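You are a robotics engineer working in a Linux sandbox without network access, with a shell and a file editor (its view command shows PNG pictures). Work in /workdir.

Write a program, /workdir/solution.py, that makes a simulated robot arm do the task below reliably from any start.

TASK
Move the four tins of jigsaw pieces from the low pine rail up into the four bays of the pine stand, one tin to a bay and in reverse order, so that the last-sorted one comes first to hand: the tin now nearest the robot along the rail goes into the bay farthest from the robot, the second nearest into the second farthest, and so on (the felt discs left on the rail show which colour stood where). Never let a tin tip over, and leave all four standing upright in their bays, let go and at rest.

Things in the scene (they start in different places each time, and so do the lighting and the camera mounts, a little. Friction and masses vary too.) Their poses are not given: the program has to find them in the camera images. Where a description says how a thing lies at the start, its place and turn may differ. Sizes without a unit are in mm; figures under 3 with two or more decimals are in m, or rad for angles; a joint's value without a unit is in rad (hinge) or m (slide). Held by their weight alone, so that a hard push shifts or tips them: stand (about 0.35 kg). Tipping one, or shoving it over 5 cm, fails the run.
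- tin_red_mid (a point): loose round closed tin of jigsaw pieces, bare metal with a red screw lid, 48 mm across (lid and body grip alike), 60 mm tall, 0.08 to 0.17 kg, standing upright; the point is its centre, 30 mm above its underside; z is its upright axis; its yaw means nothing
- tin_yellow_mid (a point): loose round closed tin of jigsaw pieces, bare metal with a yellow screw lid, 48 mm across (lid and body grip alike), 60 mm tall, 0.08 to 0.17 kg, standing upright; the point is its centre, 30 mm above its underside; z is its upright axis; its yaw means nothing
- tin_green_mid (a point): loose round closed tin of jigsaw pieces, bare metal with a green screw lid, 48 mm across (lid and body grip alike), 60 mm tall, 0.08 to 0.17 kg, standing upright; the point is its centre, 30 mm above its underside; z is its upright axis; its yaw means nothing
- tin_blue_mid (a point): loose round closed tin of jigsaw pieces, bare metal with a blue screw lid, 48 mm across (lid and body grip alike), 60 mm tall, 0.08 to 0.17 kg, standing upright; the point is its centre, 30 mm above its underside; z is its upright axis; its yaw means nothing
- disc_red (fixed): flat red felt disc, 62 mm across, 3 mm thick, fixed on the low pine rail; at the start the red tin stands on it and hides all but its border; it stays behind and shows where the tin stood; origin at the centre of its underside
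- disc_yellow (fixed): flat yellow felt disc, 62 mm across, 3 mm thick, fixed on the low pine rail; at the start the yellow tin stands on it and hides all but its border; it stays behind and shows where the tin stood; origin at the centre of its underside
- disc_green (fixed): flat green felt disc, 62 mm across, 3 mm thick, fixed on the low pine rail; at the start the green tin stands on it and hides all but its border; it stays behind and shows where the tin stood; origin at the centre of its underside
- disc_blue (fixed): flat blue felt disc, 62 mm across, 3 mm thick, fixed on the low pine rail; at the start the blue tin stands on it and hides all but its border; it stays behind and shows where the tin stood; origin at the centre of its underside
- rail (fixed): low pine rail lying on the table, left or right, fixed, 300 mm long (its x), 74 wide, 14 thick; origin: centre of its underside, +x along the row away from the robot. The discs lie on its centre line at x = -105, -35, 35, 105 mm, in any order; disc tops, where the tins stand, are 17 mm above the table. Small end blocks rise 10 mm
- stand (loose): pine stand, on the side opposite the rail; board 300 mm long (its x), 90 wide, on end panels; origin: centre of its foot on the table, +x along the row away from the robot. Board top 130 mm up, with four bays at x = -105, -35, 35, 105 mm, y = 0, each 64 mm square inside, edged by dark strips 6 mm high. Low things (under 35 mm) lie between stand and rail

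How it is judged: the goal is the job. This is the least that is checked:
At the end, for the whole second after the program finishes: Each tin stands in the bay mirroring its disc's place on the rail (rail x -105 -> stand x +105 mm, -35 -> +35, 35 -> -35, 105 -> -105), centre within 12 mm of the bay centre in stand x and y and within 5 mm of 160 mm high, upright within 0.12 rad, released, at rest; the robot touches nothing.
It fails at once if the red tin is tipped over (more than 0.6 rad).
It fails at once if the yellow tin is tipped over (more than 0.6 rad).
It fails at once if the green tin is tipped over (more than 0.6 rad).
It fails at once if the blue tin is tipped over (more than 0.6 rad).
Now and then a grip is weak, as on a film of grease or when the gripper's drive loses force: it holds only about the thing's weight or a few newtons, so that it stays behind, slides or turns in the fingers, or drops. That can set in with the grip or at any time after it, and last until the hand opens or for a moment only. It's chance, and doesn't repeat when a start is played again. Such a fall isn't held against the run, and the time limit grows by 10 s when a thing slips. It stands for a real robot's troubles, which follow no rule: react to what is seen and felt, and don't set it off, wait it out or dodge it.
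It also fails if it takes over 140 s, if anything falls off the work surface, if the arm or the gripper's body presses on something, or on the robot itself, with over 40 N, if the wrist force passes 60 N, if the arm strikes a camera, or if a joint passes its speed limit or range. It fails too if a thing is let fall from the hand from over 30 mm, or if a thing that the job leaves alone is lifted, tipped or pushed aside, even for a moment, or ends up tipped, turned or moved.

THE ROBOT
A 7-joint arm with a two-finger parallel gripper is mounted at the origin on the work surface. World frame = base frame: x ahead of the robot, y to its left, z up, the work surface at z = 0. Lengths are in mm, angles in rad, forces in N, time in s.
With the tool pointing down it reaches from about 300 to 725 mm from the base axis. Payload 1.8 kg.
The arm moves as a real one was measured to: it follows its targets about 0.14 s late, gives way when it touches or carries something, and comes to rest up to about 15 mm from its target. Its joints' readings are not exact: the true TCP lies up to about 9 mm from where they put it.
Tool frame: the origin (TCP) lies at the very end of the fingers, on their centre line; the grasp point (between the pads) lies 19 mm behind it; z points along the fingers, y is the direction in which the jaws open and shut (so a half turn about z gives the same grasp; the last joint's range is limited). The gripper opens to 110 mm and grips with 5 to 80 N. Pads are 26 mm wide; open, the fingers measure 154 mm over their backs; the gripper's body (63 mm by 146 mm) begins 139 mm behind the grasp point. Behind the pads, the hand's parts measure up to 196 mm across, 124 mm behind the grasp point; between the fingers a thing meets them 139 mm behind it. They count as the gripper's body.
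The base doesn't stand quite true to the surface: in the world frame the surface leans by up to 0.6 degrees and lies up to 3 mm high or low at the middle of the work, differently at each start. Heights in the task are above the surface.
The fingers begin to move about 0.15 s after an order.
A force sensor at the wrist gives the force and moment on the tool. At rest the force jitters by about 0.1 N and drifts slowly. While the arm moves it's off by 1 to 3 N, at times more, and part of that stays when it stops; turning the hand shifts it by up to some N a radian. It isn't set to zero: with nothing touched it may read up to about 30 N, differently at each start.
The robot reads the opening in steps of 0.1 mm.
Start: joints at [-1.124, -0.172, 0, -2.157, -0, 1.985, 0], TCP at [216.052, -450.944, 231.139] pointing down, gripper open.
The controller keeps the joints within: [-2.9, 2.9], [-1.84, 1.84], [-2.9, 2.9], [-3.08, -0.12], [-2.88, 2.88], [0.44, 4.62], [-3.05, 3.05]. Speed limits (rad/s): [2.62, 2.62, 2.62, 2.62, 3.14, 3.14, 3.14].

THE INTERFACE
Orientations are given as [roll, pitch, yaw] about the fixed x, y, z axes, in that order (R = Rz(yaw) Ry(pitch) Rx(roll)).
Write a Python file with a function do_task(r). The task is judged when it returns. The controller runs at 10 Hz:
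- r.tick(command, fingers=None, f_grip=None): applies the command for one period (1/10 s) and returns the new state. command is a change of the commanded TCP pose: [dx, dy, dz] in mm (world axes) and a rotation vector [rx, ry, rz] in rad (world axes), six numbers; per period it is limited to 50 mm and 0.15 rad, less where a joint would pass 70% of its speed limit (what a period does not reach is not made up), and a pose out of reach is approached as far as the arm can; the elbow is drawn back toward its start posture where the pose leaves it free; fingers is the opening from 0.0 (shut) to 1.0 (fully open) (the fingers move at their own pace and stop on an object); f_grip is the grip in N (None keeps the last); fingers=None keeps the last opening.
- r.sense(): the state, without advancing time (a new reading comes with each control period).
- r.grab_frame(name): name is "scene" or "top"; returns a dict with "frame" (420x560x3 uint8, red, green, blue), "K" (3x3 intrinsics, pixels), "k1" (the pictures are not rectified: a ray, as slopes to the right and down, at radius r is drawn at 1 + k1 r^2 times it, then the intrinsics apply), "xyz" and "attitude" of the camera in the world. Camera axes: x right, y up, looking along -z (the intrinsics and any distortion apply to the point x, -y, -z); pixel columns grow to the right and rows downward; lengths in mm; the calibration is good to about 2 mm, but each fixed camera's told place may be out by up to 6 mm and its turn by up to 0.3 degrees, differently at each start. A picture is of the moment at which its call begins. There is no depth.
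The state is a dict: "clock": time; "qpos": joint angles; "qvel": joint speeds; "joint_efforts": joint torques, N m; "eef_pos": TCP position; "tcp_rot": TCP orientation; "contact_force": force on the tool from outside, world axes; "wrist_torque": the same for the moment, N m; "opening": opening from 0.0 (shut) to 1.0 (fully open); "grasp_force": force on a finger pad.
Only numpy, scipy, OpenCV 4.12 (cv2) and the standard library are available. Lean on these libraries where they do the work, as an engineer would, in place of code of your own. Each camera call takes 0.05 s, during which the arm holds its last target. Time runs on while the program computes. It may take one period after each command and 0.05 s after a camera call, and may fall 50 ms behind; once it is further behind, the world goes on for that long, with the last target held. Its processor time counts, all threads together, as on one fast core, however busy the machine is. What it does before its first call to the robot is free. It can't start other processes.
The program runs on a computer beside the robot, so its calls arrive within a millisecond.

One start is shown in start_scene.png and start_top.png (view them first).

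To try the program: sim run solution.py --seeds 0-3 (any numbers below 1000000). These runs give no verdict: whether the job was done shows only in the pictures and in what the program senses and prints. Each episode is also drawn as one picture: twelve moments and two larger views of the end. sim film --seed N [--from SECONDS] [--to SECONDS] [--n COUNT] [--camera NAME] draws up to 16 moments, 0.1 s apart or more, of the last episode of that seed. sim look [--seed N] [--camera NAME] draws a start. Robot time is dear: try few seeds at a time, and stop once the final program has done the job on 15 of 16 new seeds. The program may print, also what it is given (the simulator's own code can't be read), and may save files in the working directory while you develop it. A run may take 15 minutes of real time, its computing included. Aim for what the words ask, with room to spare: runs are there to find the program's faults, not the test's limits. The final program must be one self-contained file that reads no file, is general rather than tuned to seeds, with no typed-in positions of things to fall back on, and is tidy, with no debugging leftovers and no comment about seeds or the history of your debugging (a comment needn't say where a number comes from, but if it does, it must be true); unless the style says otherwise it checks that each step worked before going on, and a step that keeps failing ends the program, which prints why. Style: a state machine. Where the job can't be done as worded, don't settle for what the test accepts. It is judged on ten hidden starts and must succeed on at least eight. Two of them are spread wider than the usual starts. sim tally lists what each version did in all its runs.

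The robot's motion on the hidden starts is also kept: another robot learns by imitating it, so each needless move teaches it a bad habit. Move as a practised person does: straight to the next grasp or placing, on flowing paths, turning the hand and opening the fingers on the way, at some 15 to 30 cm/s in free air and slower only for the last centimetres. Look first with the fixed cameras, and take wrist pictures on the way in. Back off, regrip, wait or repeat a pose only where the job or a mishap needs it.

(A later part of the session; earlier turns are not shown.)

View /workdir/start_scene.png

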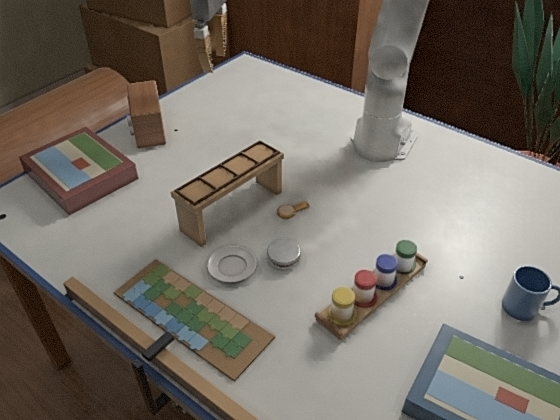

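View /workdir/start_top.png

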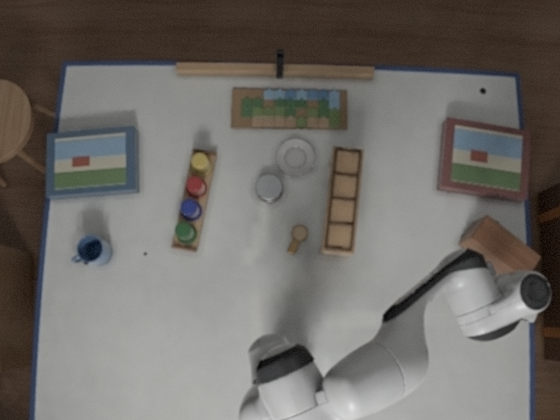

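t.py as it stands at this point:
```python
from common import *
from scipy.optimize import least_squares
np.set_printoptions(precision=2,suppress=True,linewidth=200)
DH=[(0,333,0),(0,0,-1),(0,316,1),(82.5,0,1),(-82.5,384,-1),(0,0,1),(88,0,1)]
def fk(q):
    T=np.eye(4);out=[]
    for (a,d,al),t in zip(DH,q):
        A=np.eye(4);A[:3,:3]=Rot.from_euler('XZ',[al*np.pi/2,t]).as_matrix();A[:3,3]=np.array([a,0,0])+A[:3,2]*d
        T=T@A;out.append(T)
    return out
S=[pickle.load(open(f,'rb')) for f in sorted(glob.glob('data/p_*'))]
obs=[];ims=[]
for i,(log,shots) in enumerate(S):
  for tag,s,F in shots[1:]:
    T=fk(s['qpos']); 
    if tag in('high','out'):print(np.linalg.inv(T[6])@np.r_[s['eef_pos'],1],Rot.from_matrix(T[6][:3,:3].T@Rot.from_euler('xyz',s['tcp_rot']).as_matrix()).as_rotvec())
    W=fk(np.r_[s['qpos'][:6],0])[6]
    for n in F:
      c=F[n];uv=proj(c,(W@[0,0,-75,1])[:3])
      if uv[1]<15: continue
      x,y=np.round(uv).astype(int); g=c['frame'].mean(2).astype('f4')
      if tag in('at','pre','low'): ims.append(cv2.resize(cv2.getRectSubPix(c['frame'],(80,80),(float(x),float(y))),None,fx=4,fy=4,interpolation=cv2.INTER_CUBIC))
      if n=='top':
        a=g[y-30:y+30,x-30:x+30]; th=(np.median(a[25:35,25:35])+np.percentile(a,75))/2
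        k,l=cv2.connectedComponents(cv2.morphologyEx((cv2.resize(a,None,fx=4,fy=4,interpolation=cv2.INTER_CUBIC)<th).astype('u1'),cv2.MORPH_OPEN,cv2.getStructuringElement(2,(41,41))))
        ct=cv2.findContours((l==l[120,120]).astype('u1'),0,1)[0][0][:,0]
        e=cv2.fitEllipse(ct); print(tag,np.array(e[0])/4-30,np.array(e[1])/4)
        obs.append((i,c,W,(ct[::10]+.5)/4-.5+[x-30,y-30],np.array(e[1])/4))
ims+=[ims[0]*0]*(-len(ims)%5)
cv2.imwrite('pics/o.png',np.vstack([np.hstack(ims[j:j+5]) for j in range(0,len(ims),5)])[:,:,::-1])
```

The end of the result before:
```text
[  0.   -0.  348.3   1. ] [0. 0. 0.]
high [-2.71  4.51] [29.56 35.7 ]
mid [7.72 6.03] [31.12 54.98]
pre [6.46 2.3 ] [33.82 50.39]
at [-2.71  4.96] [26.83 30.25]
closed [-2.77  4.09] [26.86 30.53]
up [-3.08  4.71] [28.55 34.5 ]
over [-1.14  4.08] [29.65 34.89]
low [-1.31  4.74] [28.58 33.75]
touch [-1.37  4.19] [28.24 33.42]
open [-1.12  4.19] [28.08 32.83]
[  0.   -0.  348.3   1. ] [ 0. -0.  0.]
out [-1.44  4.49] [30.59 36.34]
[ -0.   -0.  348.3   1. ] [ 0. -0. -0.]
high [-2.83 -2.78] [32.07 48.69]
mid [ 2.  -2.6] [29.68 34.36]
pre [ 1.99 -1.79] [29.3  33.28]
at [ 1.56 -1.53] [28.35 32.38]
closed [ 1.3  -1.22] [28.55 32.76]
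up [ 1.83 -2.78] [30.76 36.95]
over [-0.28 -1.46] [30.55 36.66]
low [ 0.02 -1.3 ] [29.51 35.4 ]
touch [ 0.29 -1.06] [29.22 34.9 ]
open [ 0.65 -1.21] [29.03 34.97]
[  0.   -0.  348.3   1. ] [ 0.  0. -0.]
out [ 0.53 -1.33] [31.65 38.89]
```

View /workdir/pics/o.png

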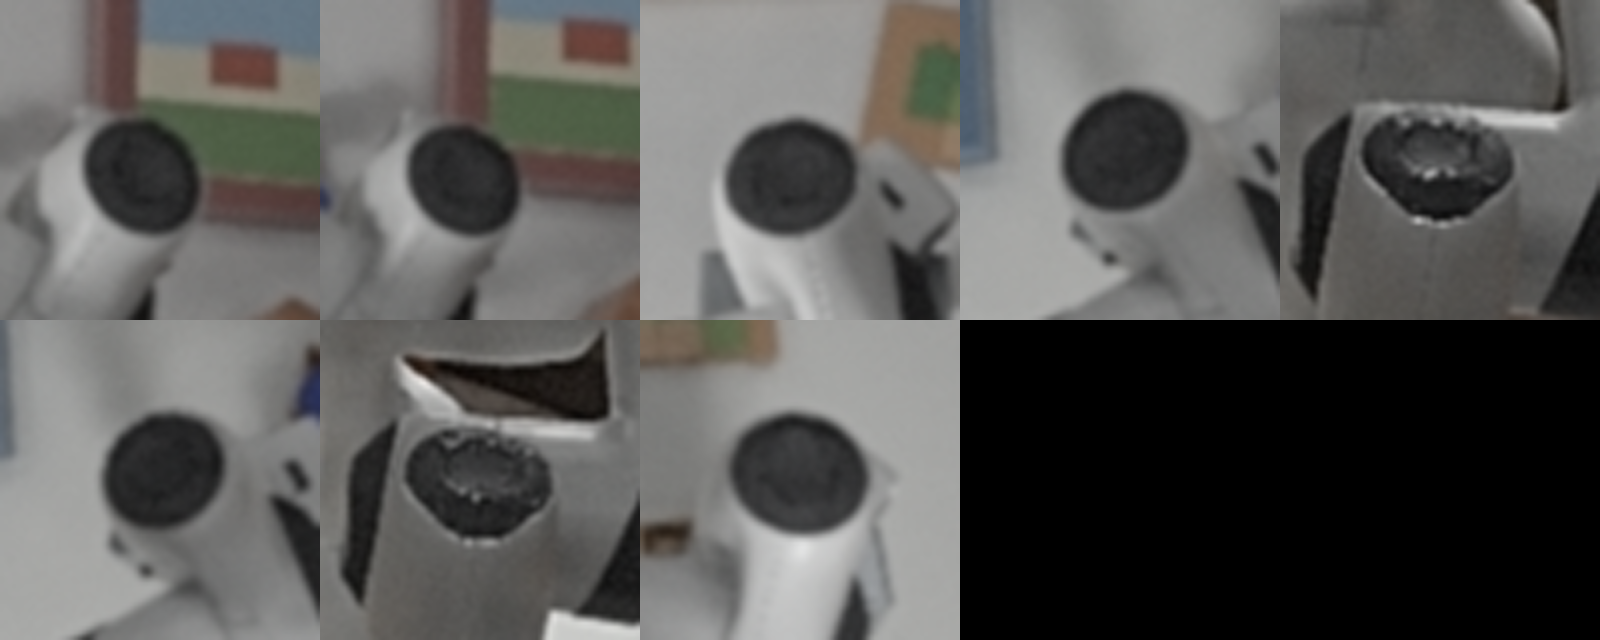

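```bash
cd /workdir; cat > part1.py <<'E'
"""Move four tins from the rail into the bays of the stand, in reverse order.

The cameras' told poses, the joint readings and the table's height are each out by about as
much as a bay's clearance. One Kalman filter (World) therefore estimates those errors together
with the places of the things, from pictures of the bays, the lids, the fingers and the wrist,
taken while the arm moves. A state machine (Job) does the work. Units: mm, rad, N, s.
"""
import cv2
import numpy as np
from scipy.optimize import approx_fprime, linear_sum_assignment
from scipy.spatial.transform import Rotation

cv2.setNumThreads(1)

# The things. Heights are above the table; a tin is located by the centre of its lid's top.
COLOURS = ("red", "yellow", "green", "blue")
SLOTS = np.array([-105.0, -35.0, 35.0, 105.0])
TIN_RADIUS, TIN_HEIGHT, LID_HEIGHT = 24.0, 60.0, 12.0
DISC_RADIUS, DISC_TOP = 31.0, 17.0
BOARD_TOP, STRIP_HEIGHT, BAY_HALF = 130.0, 6.0, 32.0
CROSS_STRIP, SIDE_STRIP = 6.0, 8.0
STRIP_MID = BOARD_TOP + STRIP_HEIGHT / 2
CLUTTER_TOP = 35.0

# The robot: modified Denavit-Hartenberg rows (a, d, alpha), and shapes seen in the pictures.
LINKS = [(0, 333, 0), (0, 0, -np.pi / 2), (0, 316, np.pi / 2), (82.5, 0, np.pi / 2),
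         (-82.5, 384, -np.pi / 2), (0, 0, np.pi / 2), (88, 0, np.pi / 2)]
TOOL_LENGTH = 348.3
FULL_OPENING = 110.0
PAD_HALF = 13.0
FINGER_PROFILE = np.array([(0, 0), (0, -112), (36, -112), (32, -78), (20, -38), (1, 0)], float)
BODY_HALF, BODY_Z = (25.0, 73.0), (-158.0, -230.0)
CAP_CENTRE, CAP_RADII, CAP_TILT = np.array([0.0, 0.0, -75.0]), (32.0, 33.0), 0.2

UP = np.array([0.0, 0.0, 1.0])
CIRCLE = np.array([(np.cos(a), np.sin(a), 0) for a in np.linspace(0, 2 * np.pi, 24, False)])


class Failure(Exception):
    """A step that cannot be made to work."""


# ---------------------------------------------------------------------------- geometry

def heading(yaw):
    return np.array([np.cos(yaw), np.sin(yaw), 0.0])


def transform(pose, points):
    return np.asarray(points) @ pose[:3, :3].T + pose[:3, 3]


def wrist_and_tool(q):
    """Poses of the wrist housing (on the last joint's axis) and of the tool."""
    pose = np.eye(4)
    for (a, d, alpha), angle in zip(LINKS, q):
        ca, sa, c, s = np.cos(alpha), np.sin(alpha), np.cos(angle), np.sin(angle)
        housing = pose @ [[1, 0, 0, a], [0, ca, -sa, -sa * d], [0, sa, ca, ca * d], [0, 0, 0, 1]]
        pose = housing @ [[c, -s, 0, 0], [s, c, 0, 0], [0, 0, 1, 0], [0, 0, 0, 1]]
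    pose[:3, 3] += TOOL_LENGTH * pose[:3, 2]
    return housing, pose


def cylinder(top, radius, height):
    return np.vstack([top + radius * CIRCLE, top + radius * CIRCLE - height * UP])


def finger(side, gap):
    """Corners of one wedge-shaped finger in the tool frame."""
    return np.array([(x, side * (gap / 2 + y), z)
                     for x in (-PAD_HALF, PAD_HALF) for y, z in FINGER_PROFILE])


# ---------------------------------------------------------------------------- pictures

class Picture:
    """One camera frame with its told calibration."""

    def __init__(self, name, shot):
        self.name = name
        self.rgb = shot["frame"].astype(np.float32)
        self.K, self.k1, self.xyz = np.array(shot["K"]), shot["k1"], np.array(shot["xyz"])
        self.rot = Rotation.from_euler("xyz", shot["attitude"]).as_matrix()

    def project(self, points, error):
        """Pixels of world points, given the error (shift, turn) of the camera's told pose."""
        p = (points - self.xyz - error[:3]) @ (self.rot @ cv2.Rodrigues(error[3:])[0])
        slope = p[..., :2] * (1, -1) / -p[..., 2:]
        slope = slope * (1 + self.k1 * (slope ** 2).sum(-1, keepdims=True))
        return slope * np.diag(self.K)[:2] + self.K[:2, 2]

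    def sample(self, pixels):
        return cv2.remap(self.rgb, pixels.astype(np.float32), None, cv2.INTER_LINEAR,
                         borderMode=cv2.BORDER_REPLICATE)


def tint(rgb, colour):
    """How much of a lid's colour each pixel has; about nil for grey, wood and the fingers."""
    r, g, b = np.moveaxis(rgb, -1, 0)
    amount = {"red": r - g - abs(g - b), "yellow": g - b - 1.2 * abs(r - g),
              "green": g - np.maximum(r, b), "blue": b - np.maximum(r, g)}[colour]
    return np.maximum(amount, 0)


def peak(scores):
    """Sub-pixel offset of the highest score from the middle of the array, and that score."""
    row, col = np.unravel_index(np.argmax(scores), scores.shape)
    if not (0 < row < scores.shape[0] - 1 and 0 < col < scores.shape[1] - 1):
        return np.zeros(2), 0.0
    lines = scores[row, col - 1:col + 2], scores[row - 1:row + 2, col]
    fine = [(c - a) / (2 * (2 * b - a - c) + 1e-9) for a, b, c in lines]
    return np.add((col, row), fine) - (np.array(scores.shape[::-1]) - 1) / 2, scores[row, col]


def match_patch(picture, feature, layers, regions, hidden, reach):
    """Find a drawing in a picture: returns its shift in pixels and the correlation.

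    The drawing is made of layers, (pixels of a convex solid, value), from back to front. It is
    compared with feature(rgb) in and just around the regions, leaving out the hidden ones.
    """
    fine, rim = 4, 3
    corner = np.floor(np.vstack(regions).min(0)) - rim
    width, height = (np.ceil(np.vstack(regions).max(0)) + rim + 1 - corner).astype(int)

    def draw(solids):
        canvas = np.zeros((height * fine, width * fine), np.float32)
        for pixels, value in solids:
            hull = cv2.convexHull(np.int32(((pixels - corner + 0.5) * fine - 0.5) * 16))
            cv2.fillConvexPoly(canvas, hull, value, shift=4)
        return cv2.resize(canvas, (width, height), interpolation=cv2.INTER_AREA)

    def grown(solids, by):
        return cv2.dilate(draw((s, 1) for s in solids), None, iterations=by) > 0.5

    mask = (grown(regions, rim) & ~grown(hidden, 1)).astype(np.float32)
    drawing = cv2.GaussianBlur(draw(layers), (0, 0), 0.9)
    if (drawing * mask).sum() < 25:
        return np.zeros(2), 0.0
    grid = np.meshgrid(np.arange(-reach, width + reach), np.arange(-reach, height + reach))
    seen = feature(picture.sample(np.dstack(grid) + corner))
    scores = cv2.matchTemplate(seen, drawing, cv2.TM_CCOEFF_NORMED, mask=mask)
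    return peak(np.nan_to_num(scores, posinf=0, neginf=0))


def match_edges(picture, edges, reach):
    """Find straight edges (pairs of pixels) in a picture: their shift, and the share that fit."""
    step, shift = 0.5, np.zeros(2)
    along = edges[:, 1] - edges[:, 0]
    length = np.linalg.norm(along, axis=1)
    normal = along[:, ::-1] * (1, -1) / length[:, None]
    points = edges[:, :1] + np.linspace(0.1, 0.9, 12)[:, None] * along[:, None]
    weight = np.sqrt(length) / np.sqrt(length).sum()
    for radius in (reach, 2):
        offsets = np.arange(-1.5 * radius - 2, 1.5 * radius + 2 + step, step)
        pixels = points[:, :, None] + shift + offsets[:, None] * normal[:, None, None]
        strips = picture.sample(pixels.reshape(-1, len(offsets), 2))
        profile = strips.reshape(*pixels.shape[:3], 3).mean(1)
        contrast = np.sqrt(np.linalg.norm(np.gradient(profile, step, axis=1), axis=2))
        axis = np.arange(-radius, radius + step / 2, step)
        grid = np.dstack(np.meshgrid(axis, axis))
        found, score = peak(sum(w * np.interp(grid @ n, offsets, c)
                                for w, n, c in zip(weight, normal, contrast)))
        if score == 0:
            return shift, 0.0
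        shift = shift + found * step
    misfit = abs(offsets[contrast.argmax(1)] - normal @ found * step)
    return shift, weight[misfit < 1.2].sum()


# Plan views: the work area as seen on a level plane, rows along x and columns along y.
PLAN_STEP = 3.0
PLAN = np.dstack(np.meshgrid(np.arange(150, 880, PLAN_STEP), np.arange(-560, 560, PLAN_STEP),
                             indexing="ij"))


def plan_view(picture, height, error):
    points = np.dstack([PLAN, np.full(PLAN.shape[:2], height)])
    return picture.sample(picture.project(points, error))


def find_row(image, pattern):
    """Best place of a row-shaped pattern in a plan view: (correlation, x, y, yaw)."""
    rows, cols = image.shape
    best = (-1.0, 0.0, 0.0, 0.0)
    for yaw in np.arange(-0.8, 0.8, 0.04):
        turn = cv2.getRotationMatrix2D((cols / 2, rows / 2), np.degrees(yaw), 1)
        turned = cv2.warpAffine(image, turn, (cols, rows), borderMode=cv2.BORDER_REFLECT,
                                flags=cv2.INTER_LINEAR | cv2.WARP_INVERSE_MAP)
        _, score, _, at = cv2.minMaxLoc(cv2.matchTemplate(turned, pattern, cv2.TM_CCOEFF_NORMED))
        col, row = turn @ [*(at + (np.array(pattern.shape[::-1]) - 1) / 2), 1]
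        best = max(best, (score, *(PLAN[0, 0] + PLAN_STEP * np.array([row, col])), yaw))
    return best


def row_pattern(half_width, shape):
    """A pattern for find_row; shape(x, x from the nearest slot, y) gives its values."""
    x, y = np.mgrid[-150:151, -half_width:half_width + 1]
    values = shape(x, abs(x[..., None] - SLOTS).min(-1), y).astype(np.float32)
    return cv2.GaussianBlur(values, (0, 0), 2.5)[::int(PLAN_STEP), ::int(PLAN_STEP)].copy()


def find_stand(pictures):
    """Rough x, y and yaw of the stand, from the ladder that its dark strips make."""
    ladder = row_pattern(42, lambda x, u, y: (np.maximum(u, abs(y)) < BAY_HALF)
                         | (abs(x) > SLOTS[-1] + BAY_HALF + CROSS_STRIP)
                         | (abs(y) > BAY_HALF + SIDE_STRIP))
    for picture in pictures:
        red = plan_view(picture, STRIP_MID, np.zeros(6))[..., 0]
        score, *pose = find_row(np.log(red + 10), ladder)
        if score > 0.65:
            return np.array(pose)
    raise Failure("the stand is not to be seen")


def find_tins(pictures):
    """Rough x, y of the tins on the rail by colour, nearest first, and the rail's yaw."""
    spots = row_pattern(48, lambda x, u, y: np.hypot(u, y) < TIN_RADIUS)
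    for picture in pictures:
        view = plan_view(picture, DISC_TOP + TIN_HEIGHT, np.zeros(6))
        maps = [np.minimum(tint(view, colour) / 20, 1) for colour in COLOURS]
        score, x, y, yaw = find_row(np.max(maps, axis=0), spots)
        places = (x, y) + SLOTS[:, None] * heading(yaw)[:2]
        cover = np.array([[m[np.linalg.norm(PLAN - p, axis=2) < TIN_RADIUS].mean() for m in maps]
                          for p in places])
        slots, colours = linear_sum_assignment(cover, maximize=True)
        if score > 0.55 and cover[slots, colours].min() > 0.2:
            return {COLOURS[c]: places[s] for s, c in zip(slots, colours)}, yaw
    raise Failure("the four tins are not to be seen on the rail")


# ---------------------------------------------------------------------------- estimation

class World:
    """Extended Kalman filter over the calibration errors and the places of the things."""

    PRIOR = {"top": [3.5] * 3 + [0.003] * 3, "scene": [3.5] * 3 + [0.003] * 3,
             "table": [1.8, 0.005, 0.005],      # height at the middle of the work, and slopes
             "joints": [0.004] * 7,
             "cap": [1.0] * 3,                  # error of the wrist cap's model
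             "stand": [15, 15, 0.05],           # x, y, yaw
             "held": [1.0] * 3,                 # lid of the held tin in the tool frame
             **{colour: [15, 15] for colour in COLOURS}}
    MIDDLE = np.array([500.0, 0.0])
    GATE = 4.0

    def __init__(self, stand, tins):
        ends = np.cumsum([len(sigma) for sigma in self.PRIOR.values()])
        self.at = {name: slice(end - len(sigma), end)
                   for (name, sigma), end in zip(self.PRIOR.items(), ends)}
        self.x = np.zeros(ends[-1])
        self.cov = np.diag(np.concatenate(list(self.PRIOR.values())) ** 2)
        for name, value in {"stand": stand, **tins}.items():
            self.x[self.at[name]] = value
        self.support = dict.fromkeys(COLOURS, DISC_TOP)     # the height each tin stands on

    def get(self, name, x=None):
        return (self.x if x is None else x)[self.at[name]]

    def reset(self, name, value, sigma):
        at = self.at[name]
        self.x[at] = value
        self.cov[at, :] = self.cov[:, at] = 0
        self.loosen(name, sigma)

    def loosen(self, name, sigma):
        self.cov[self.at[name], self.at[name]] += np.diag(np.square(sigma))

    def update(self, model, measured, sigma):
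        """Take in a measurement of model(x), unless it is implausible."""
        jacobian = np.atleast_2d(approx_fprime(self.x, model, 1e-5))
        surprise = np.atleast_1d(measured - model(self.x))
        spread = jacobian @ self.cov @ jacobian.T + sigma ** 2 * np.eye(len(surprise))
        if surprise @ np.linalg.solve(spread, surprise) > self.GATE ** 2:
            return False
        gain = np.linalg.solve(spread, jacobian @ self.cov).T
        self.x = self.x + gain @ surprise
        self.cov = self.cov - gain @ spread @ gain.T
        return True

    # Where things are, for the state vector x (by default the present estimate).

    def above_table(self, xy, height, x=None):
        level, *slope = self.get("table", x)
        return np.array([*xy[:2], height + level + (xy[:2] - self.MIDDLE) @ slope])

    def bay(self, slot, height, x=None):
        *centre, yaw = self.get("stand", x)
        return self.above_table(centre + SLOTS[slot] * heading(yaw)[:2], height, x)

    def lid(self, colour, x=None):
        return self.above_table(self.get(colour, x), self.support[colour] + TIN_HEIGHT, x)

    def tool(self, q, x=None):
        return wrist_and_tool(q + self.get("joints", x))[1]

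    def held_lid(self, q, x=None):
        return transform(self.tool(q, x), self.get("held", x))

    def pixels(self, picture, points, x=None):
        return picture.project(points, self.get(picture.name, x))

    # Sightings. Each finds something near where it is expected and says whether it was there.

    def sight(self, picture, point, shift, sigma):
        def model(x):
            return self.pixels(picture, point(x), x)
        return self.update(model, model(self.x) + shift, sigma)

    def see_bay(self, picture, slot):
        centre, yaw = self.bay(slot, STRIP_MID), self.get("stand")[2]
        axes = np.array([heading(yaw), heading(yaw + np.pi / 2), UP])
        corners = np.array([(i, j, k) for i in (-1, 1) for j in (-1, 1) for k in (-1, 1)])

        def box(middle, half):
            return self.pixels(picture, centre + (middle + corners * half) @ axes)

        half_z = STRIP_HEIGHT / 2
        strips = [box((s * (BAY_HALF + CROSS_STRIP / 2), 0, 0), (CROSS_STRIP / 2, BAY_HALF, half_z))
                  for s in (-1, 1)]
        strips += [box((0, s * (BAY_HALF + SIDE_STRIP / 2), 0), (45, SIDE_STRIP / 2, half_z))
                   for s in (-1, 1)]
        shift, score = match_patch(picture, lambda rgb: -rgb[..., 0], [(s, 1) for s in strips],
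                                   [box(0, (BAY_HALF + 2, BAY_HALF, 0))], [], 12)
        return score > 0.5 and self.sight(picture, lambda x: self.bay(slot, STRIP_MID, x),
                                          shift, 0.5)

    def match_tin(self, picture, colour, lid, reach, on_disc=False, hidden=()):
        solids = [(cylinder(lid, TIN_RADIUS, TIN_HEIGHT), 0),
                  (cylinder(lid, TIN_RADIUS, LID_HEIGHT), 1)]
        if on_disc:
            solids.insert(0, (cylinder(lid - TIN_HEIGHT * UP, DISC_RADIUS, 3), 0.7))
        layers = [(self.pixels(picture, solid), value) for solid, value in solids]
        return match_patch(picture, lambda rgb: tint(rgb, colour), layers, [layers[-1][0]],
                           [self.pixels(picture, solid) for solid in hidden], reach)

    def see_tin(self, picture, colour):
        shift, score = self.match_tin(picture, colour, self.lid(colour), 11,
                                      on_disc=self.support[colour] == DISC_TOP)
        return score > 0.7 and self.sight(picture, lambda x: self.lid(colour, x), shift, 0.5)

    def see_held_tin(self, picture, colour, q, gap):
        tool = self.tool(q)
        near_side = np.sign((picture.xyz - tool[:3, 3]) @ tool[:3, 1])
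        shift, score = self.match_tin(picture, colour, self.held_lid(q), 14,
                                      hidden=[transform(tool, finger(near_side, gap))])
        if score < 0.75:
            return False
        if np.linalg.norm(shift) > 2:       # it has slid in the fingers
            self.loosen("held", [2, 0, 15])
        return self.sight(picture, lambda x: self.held_lid(q, x), shift, 0.6)

    def hand_edges(self, picture, q, gap):
        """Outlines of the fingers, and the edges of the gripper body that face the camera."""
        tool, edges = self.tool(q), []
        for side in (-1, 1):
            corners = finger(side, gap)
            pixels = self.pixels(picture, transform(tool, corners))
            hull = cv2.convexHull(pixels.astype(np.float32), returnPoints=False)[:, 0]
            edges += [pixels[[i, j]] for i, j in zip(hull, np.roll(hull, 1))
                      if max(corners[i, 2], corners[j, 2]) > corners[:, 2].min()]
        x, y = BODY_HALF * np.sign((picture.xyz - tool[:3, 3]) @ tool[:3, :2])
        low, high = BODY_Z
        body = [[(x, y, low), (x, -y / 2, low)], [(x, y, low), (x, y, high)],
                [(-x, y, low), (-x, y, high)], [(x, -y, low), (x, -y, (low + high) / 2)]]
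        edges = np.vstack([edges, self.pixels(picture, transform(tool, body))])
        return edges[np.linalg.norm(edges[:, 1] - edges[:, 0], axis=1) > 3]

    def see_hand(self, picture, q, gap):
        shift, share = match_edges(picture, self.hand_edges(picture, q, gap), 9)
        return share > 0.55 and self.sight(
            picture, lambda x: transform(self.tool(q, x), (0, 0, -60)), shift, 0.6)

    def cap(self, q, points, x=None):
        wrist = wrist_and_tool(q + self.get("joints", x))[0]
        return transform(wrist, CAP_CENTRE + self.get("cap", x) + points)

    def cap_edges(self, picture, q):
        rim = Rotation.from_euler("y", -CAP_TILT).apply(CIRCLE * (*CAP_RADII, 0))
        pixels = self.pixels(picture, self.cap(q, rim))
        return np.stack([pixels, np.roll(pixels, 1, axis=0)], axis=1)

    def see_cap(self, picture, q):
        """The dark cap on the wrist is what the top camera can see of the hand's place."""
        shift, share = match_edges(picture, self.cap_edges(picture, q), 9)
        return share > 0.6 and self.sight(picture, lambda x: self.cap(q, 0, x), shift, 0.6)

    # What contact tells.

    def take(self, colour, q):
        """The jaws have shut on a standing tin, which centres it between them only."""
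        def offset(x):
            tool = self.tool(q, x)
            return (self.lid(colour, x) - tool[:3, 3]) @ tool[:3, :3]
        self.reset("held", offset(self.x) * (1, 0, 1), [50, 0.3, 50])
        self.update(lambda x: (self.get("held", x) - offset(x))[::2], 0, 0.7)

    def held_height(self, q, x=None):
        """Height of the held tin's underside above the table."""
        lid = self.held_lid(q, x)
        return lid[2] - self.above_table(lid, TIN_HEIGHT, x)[2]

    def touch(self, q, height):
        return self.update(lambda x: self.held_height(q, x), height, 0.7)

    def leave(self, colour, q, height):
        self.support[colour] = height
        self.reset(colour, self.held_lid(q)[:2], [50, 50])
        self.update(lambda x: self.get(colour, x) - self.held_lid(q, x)[:2], 0, 2.0)
E
cat > off.py <<'E'
import pickle,glob,time,sys
exec(open('part1.py').read())
np.set_printoptions(precision=2,suppress=True,linewidth=200)
_mp,_me=match_patch,match_edges
def match_patch(*a):
    r=_mp(*a); print('  P',r[0],'%.2f'%r[1],end=''); return r
def match_edges(*a):
    r=_me(*a); print('  E',r[0],'%.2f'%r[1],end=''); return r
def survey(F):
    t=time.time()
    P=[Picture(n,F[n]) for n in('top','scene')]
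    tins,yaw=find_tins(P); w=World(find_stand(P),tins)
    for p in P:
        print('\n',p.name,end='')
        for k in range(4): print('' if w.see_bay(p,k) else 'X',end='')
        print('\n      ',end='')
        for c in tins: print('' if w.see_tin(p,c) else 'X',end='')
    print('\n',list(tins),time.time()-t,w.get('top')*[1,1,1,1e3,1e3,1e3],w.get('scene')*[1,1,1,1e3,1e3,1e3],w.get('table')*[1,1e3,1e3], np.linalg.norm(np.diff([w.get(c) for c in tins],axis=0),axis=1))
    return w,tins
if __name__=='__main__':
  for f in sorted(glob.glob('data/g_*')):
    d=pickle.load(open(f,'rb')); survey({n:d[n][0] for n in('top','scene')})
  ims=[]
  for f in sorted(glob.glob('data/p_*')):
    log,shots=pickle.load(open(f,'rb'))
    w,tins=survey(shots[0][2]); col=list(tins)[1]
    for tag,s,F in shots[1:]:
        q=s['qpos'];gap=s['opening']*110;t=time.time()
        p=Picture('scene',F['scene']);pt=Picture('top',F['top']); print(tag,end='')
        print(w.see_hand(p,q,gap),w.see_cap(pt,q),end='')
        if tag=='closed': w.take(col,q)
        if tag in('up','over','low','touch'): print(w.see_held_tin(p,col,q,gap),w.get('held'),'%.1f'%w.held_height(q),end='')
        print(w.tool(q)[:3,3]-s['eef_pos'],'%.3f'%(time.time()-t))
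        if tag in('high','pre','low','out'):
          for pp,E in((p,w.hand_edges(p,q,gap)),(pt,w.cap_edges(pt,q))):
            a=cv2.resize(pp.rgb.astype('u1'),None,fx=4,fy=4,interpolation=cv2.INTER_CUBIC)
            for e in E: cv2.line(a,*[tuple(np.int32((v+.5)*4*16-8)) for v in e],(0,255,255),1,cv2.LINE_AA,4)
            ims.append(cv2.getRectSubPix(a,(400,440),tuple(E.mean((0,1))*4)))
  cv2.imwrite('pics/o.png',np.vstack([np.hstack(ims[j:j+4]) for j in range(0,len(ims),4)])[:,:,::-1])
E
python3 off.py
```

View /workdir/pics/o.png

```text

 top  P [-0.29 -0.8 ] 0.91  P [0.24 0.24] 0.93  P [0.02 0.23] 0.94  P [0.14 0.31] 0.93
        P [ 1.74 -1.99] 0.87  P [ 1.06 -1.52] 0.90  P [ 1.49 -0.9 ] 0.86  P [-0.23 -0.08] 0.92
 scene  P [-6.56  1.65] 0.85  P [-0.2   0.16] 0.90  P [-0.63  0.03] 0.92  P [-0.32  0.35] 0.92
        P [-0.88 -0.23] 0.94  P [-0.49  0.06] 0.95  P [-0.22  0.44] 0.95  P [-0.09  0.81] 0.96
 ['yellow', 'red', 'blue', 'green'] 0.22742986679077148 [ 1.66 -0.64  1.39  2.3  -0.79  0.39] [-4.1   2.19 -0.05  0.39 -4.23 -0.89] [-0.35 -2.41  0.11] [70.09 68.87 70.15]

 top  P [ 0.74 -0.35] 0.87  P [-0.3   0.19] 0.91  P [-0.1   0.21] 0.90  P [0.   0.15] 0.90
        P [ 0.49 -0.36] 0.92  P [ 1.55 -0.63] 0.89  P [ 0.89 -0.42] 0.88  P [0.66 0.18] 0.94
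 scene  P [0.64 2.82] 0.82  P [ 0.35 -0.26] 0.86  P [ 0.34 -0.38] 0.84  P [ 0.42 -0.48] 0.84
        P [-1.1   0.24] 0.93  P [-0.73 -0.17] 0.91  P [-0.63 -0.67] 0.92  P [0.28 0.08] 0.94
 ['red', 'blue', 'yellow', 'green'] 0.2081127166748047 [-0.29  1.54  1.89  0.22  1.36  1.55] [-0.18 -1.69  0.51  1.76 -1.15  0.21] [-0.64  4.19 -0.84] [70.9  69.29 68.32]

 top  P [-0.48 -0.22] 0.88  P [0.22 0.11] 0.93  P [0.13 0.13] 0.95  P [0.11 0.02] 0.91
        P [-1.27 -0.43] 0.92  P [-1.04 -1.01] 0.94  P [-0.13 -0.94] 0.92  P [ 0.21 -0.19] 0.92
 scene  P [4.45 2.69] 0.77  P [0.77 0.01] 0.80  P [0.59 0.04] 0.81  P [ 0.36 -0.21] 0.80
        P [-1.17 -1.52] 0.93  P [ 0.48 -0.64] 0.94  P [-1.25 -0.7 ] 0.92  P [ 0.74 -0.54] 0.92
 ['green', 'red', 'blue', 'yellow'] 0.2076416015625 [-1.63  0.39 -2.49 -2.65  0.13  0.77] [ 2.94 -0.95  3.9   2.92  2.96 -1.57] [-0.37  0.89  6.32] [70.53 71.74 66.25]

 top  P [0.63 0.04] 0.89  P [-0.14 -0.06] 0.90  P [ 0.04 -0.12] 0.90  P [-0.02 -0.03] 0.89
        P [-0.33 -0.98] 0.89  P [-0.43 -0.57] 0.92  P [-0.22 -0.4 ] 0.92  P [-0.59 -1.46] 0.92
 scene  P [0. 0.] 0.00X  P [ 2.56 -3.34] 0.80  P [ 0.24 -0.07] 0.84  P [ 0.19 -0.07] 0.81
        P [ 0.45 -0.44] 0.95  P [-1.16 -1.67] 0.95  P [ 0.22 -0.57] 0.92  P [-0.92 -0.7 ] 0.93
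 ['red', 'green', 'yellow', 'blue'] 0.2048661708831787 [-1.94 -0.34 -1.21 -2.65 -0.75 -0.01] [ 3.12  0.71 -1.57 -2.13  1.84 -0.59] [0.74 0.87 4.05] [69.13 69.1  73.54]

 top  P [ 0.34 -0.24] 0.89  P [-0.29  0.01] 0.92  P [-0.21  0.15] 0.92  P [-0.2   0.31] 0.90
        P [-0.52 -0.4 ] 0.90  P [-1.11 -0.72] 0.91  P [ 0.35 -0.  ] 0.89  P [ 1.09 -0.91] 0.91
 scene  P [-1.37 -3.79] 0.80  P [0.04 0.  ] 0.86  P [-0.05  0.17] 0.88  P [0.11 0.26] 0.86
        P [ 0.4 -0.1] 0.91  P [ 0.5 -0.2] 0.91  P [0.53 0.  ] 0.90  P [0.69 0.03] 0.92
 ['blue', 'green', 'yellow', 'red'] 0.2086942195892334 [-0.68 -0.47  1.38 -0.47 -0.64  1.44] [ 0.74  0.64 -3.12 -3.52 -1.4  -0.65] [ 0.46 -1.13 -0.61] [70.12 69.28 72.97]

 top  P [ 1.16 -0.34] 0.89  P [-0.43  0.14] 0.93  P [-0.32  0.28] 0.94  P [-0.18  0.18] 0.91
        P [-0.41 -0.69] 0.93  P [-0.12 -0.79] 0.92  P [-0.75 -1.78] 0.91  P [-1.08 -0.31] 0.91
 scene  P [-1.4   1.78] 0.77  P [0.34 0.3 ] 0.78  P [0.25 0.35] 0.79  P [-0.08  0.11] 0.84
        P [ 0.89 -0.09] 0.95  P [-1.36 -0.18] 0.92  P [-0.8  -0.11] 0.91  P [-0.54  0.52] 0.90
 ['red', 'yellow', 'blue', 'green'] 0.2096233367919922 [ 0.35 -0.29  0.39  0.66 -0.45 -0.31] [-1.4   0.2   1.3   1.29 -0.05 -0.5 ] [-0.45 -2.59  1.79] [72.02 72.98 66.82]

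 top  P [-0.84  0.14] 0.90  P [ 0.36 -0.05] 0.92  P [-0.   -0.08] 0.95  P [ 0.13 -0.14] 0.92
        P [1.12 0.45] 0.90  P [ 1.12 -0.77] 0.93  P [-0.32 -0.09] 0.95  P [ 0.67 -0.48] 0.93
 scene  P [ 4.41 -2.18] 0.80  P [ 0.08 -0.43] 0.86  P [-0.08 -0.43] 0.88  P [-0.29 -0.45] 0.88
        P [-1.37  0.07] 0.91  P [-0.21 -0.02] 0.90  P [0.1  0.41] 0.92  P [-0.38 -0.42] 0.91
 ['yellow', 'blue', 'red', 'green'] 0.20929360389709473 [-1.73  1.35  0.74 -1.52  1.24  1.53] [ 2.53 -1.73 -2.28 -1.26  1.15 -0.3 ] [0.41 2.86 1.95] [72.8 67.6 71.8]

 top  P [-1.31 -0.25] 0.91  P [0.32 0.22] 0.92  P [0.16 0.18] 0.92  P [0.01 0.25] 0.90
        P [ 0.63 -1.5 ] 0.89  P [ 0.32 -0.78] 0.92  P [ 1.81 -1.21] 0.82  P [ 0.21 -0.86] 0.95
 scene  P [-2.23 -1.03] 0.85  P [0.07 0.03] 0.89  P [0.18 0.22] 0.88  P [0.06 0.26] 0.87
        P [-2.95  0.1 ] 0.96  P [-1.08  0.11] 0.95  P [-1.04  0.13] 0.94  P [-0.06  0.2 ] 0.95
 ['green', 'blue', 'yellow', 'red'] 0.2029099464416504 [-0.18  0.91  2.94  0.78  0.27  4.62] [-1.41 -0.58 -3.   -1.41 -4.3  -2.62] [0.02 0.38 2.61] [68.34 72.71 68.64]

 top  P [-0.29 -0.8 ] 0.91  P [0.24 0.24] 0.93  P [0.02 0.23] 0.94  P [0.14 0.31] 0.93
        P [ 1.74 -1.99] 0.87  P [ 1.06 -1.52] 0.90  P [ 1.49 -0.9 ] 0.86  P [-0.23 -0.08] 0.92
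 scene  P [-6.56  1.66] 0.85  P [-0.21  0.15] 0.90  P [-0.64  0.03] 0.92  P [-0.33  0.35] 0.92
        P [-0.82 -0.23] 0.94  P [-0.53  0.13] 0.95  P [-0.23  0.41] 0.95  P [-0.13  0.81] 0.96
 ['yellow', 'red', 'blue', 'green'] 0.22103095054626465 [ 1.66 -0.65  1.39  2.31 -0.8   0.34] [-4.11  2.21 -0.06  0.41 -4.2  -0.88] [-0.35 -2.42  0.19] [70.21 68.79 70.19]
high  E [5.18 1.15] 0.65  E [-0.09  0.14] 0.91True True[-1.84  2.68 -3.1 ] 0.014
mid  E [ 0.   -0.28] 0.74  E [-0.08 -0.03] 1.00True True[-2.22  2.94 -2.81] 0.013
pre  E [-0.07 -0.48] 0.67  E [-0.19  0.05] 1.00True True[-2.3   2.91 -2.58] 0.013
at  E [ 0.09 -0.31] 0.83  E [-0.07  0.12] 1.00True True[-2.58  3.04 -2.51] 0.016
closed  E [-0.58 -1.05] 0.82  E [-0.13 -0.03] 1.00True True[-2.51  2.75 -2.2 ] 0.017
up  E [-0.27 -0.13] 0.51  E [-0.04 -0.06] 1.00False True  P [-0.   1.1] 0.95True [  2.38  -0.01 -42.03] 180.5[-2.    2.4  -2.55] 0.013
over  E [-2.29 -0.84] 0.78  E [ 0.06 -0.43] 1.00True True  P [ 0.52 -0.51] 0.91True [  2.43  -0.03 -42.27] 180.8[-3.75 -2.95 -3.07] 0.017
low  E [-0.67 -0.68] 0.78  E [-0.09 -0.06] 1.00True True  P [-0.05 -0.14] 0.93True [  2.35  -0.04 -42.09] 144.6[-4.14 -3.25 -2.94] 0.017
touch  E [-0.46 -0.47] 0.68  E [-0.12 -0.05] 1.00True True  P [ 0.24 -0.11] 0.93True [  2.12  -0.06 -41.87] 128.8[-4.27 -3.31 -2.85] 0.017
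open  E [-0.15 -0.04] 0.75  E [-0.08 -0.04] 1.00True True[-4.3  -3.34 -2.79] 0.012
out  E [-0.26  0.05] 0.78  E [-0.09 -0.18] 1.00True True[-3.62 -3.37 -3.1 ] 0.012

 top  P [0.63 0.04] 0.89  P [-0.14 -0.06] 0.90  P [ 0.04 -0.12] 0.90  P [-0.02 -0.03] 0.89
        P [-0.33 -0.98] 0.89  P [-0.43 -0.57] 0.92  P [-0.22 -0.4 ] 0.92  P [-0.59 -1.46] 0.92
 scene  P [0. 0.] 0.00X  P [ 2.55 -3.33] 0.80  P [ 0.23 -0.07] 0.84  P [ 0.2  -0.07] 0.81
        P [ 0.42 -0.47] 0.94  P [-1.11 -1.69] 0.95  P [ 0.16 -0.52] 0.91  P [-0.91 -0.67] 0.93
 ['red', 'green', 'yellow', 'blue'] 0.19801855087280273 [-1.95 -0.35 -1.23 -2.64 -0.77 -0.01] [ 3.12  0.73 -1.55 -2.13  1.84 -0.61] [0.74 0.77 4.08] [69.04 69.25 73.47]
high  E [-0.62 -0.35] 0.79  E [ 1.42 -0.39] 1.00True True[ 0.36 -0.76 -0.11] 0.011
mid  E [ 0.59 -0.55] 0.77  E [0.03 0.27] 1.00True True[-0.2  -1.07 -0.67] 0.012
pre  E [ 0.18 -0.69] 0.72  E [-0.06  0.13] 1.00True True[-0.76 -1.39 -1.1 ] 0.011
at  E [-0.13 -0.66] 0.84  E [-0.02  0.15] 1.00True True[-1.52 -1.91 -1.61] 0.013
closed  E [-0.35 -1.49] 0.67  E [-0.11  0.12] 1.00True True[-2.6  -2.42 -2.39] 0.016
up  E [-0.12  0.64] 0.71  E [ 0.14 -0.11] 1.00True True  P [-0.09  0.09] 0.92True [ -0.32   0.   -44.4 ] 180.8[-2.33 -1.99 -3.23] 0.017
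over  E [-0.1   0.01] 0.84  E [-0.66  0.71] 1.00True True  P [ 0.13 -1.26] 0.89True [ -0.85   0.02 -44.83] 182.4[-3.32 -0.83 -3.3 ] 0.017
low  E [-0.08  0.52] 1.00  E [-0.32  0.37] 1.00True True  P [ 0.11 -0.81] 0.89True [ -1.03   0.02 -45.3 ] 147.1[-3.68 -0.95 -3.41] 0.016
touch  E [-0.16 -0.2 ] 0.94  E [-0.23  0.23] 1.00True True  P [ 0.17 -0.35] 0.89True [ -1.24   0.02 -45.23] 130.2[-3.74 -1.13 -3.31] 0.017
open  E [-0.1   0.11] 0.84  E [-0.16  0.12] 1.00True True[-3.77 -1.12 -3.27] 0.011
out  E [0.03 0.78] 1.00  E [-0.12  0.02] 1.00True True[-3.01 -1.13 -3.65] 0.011
```

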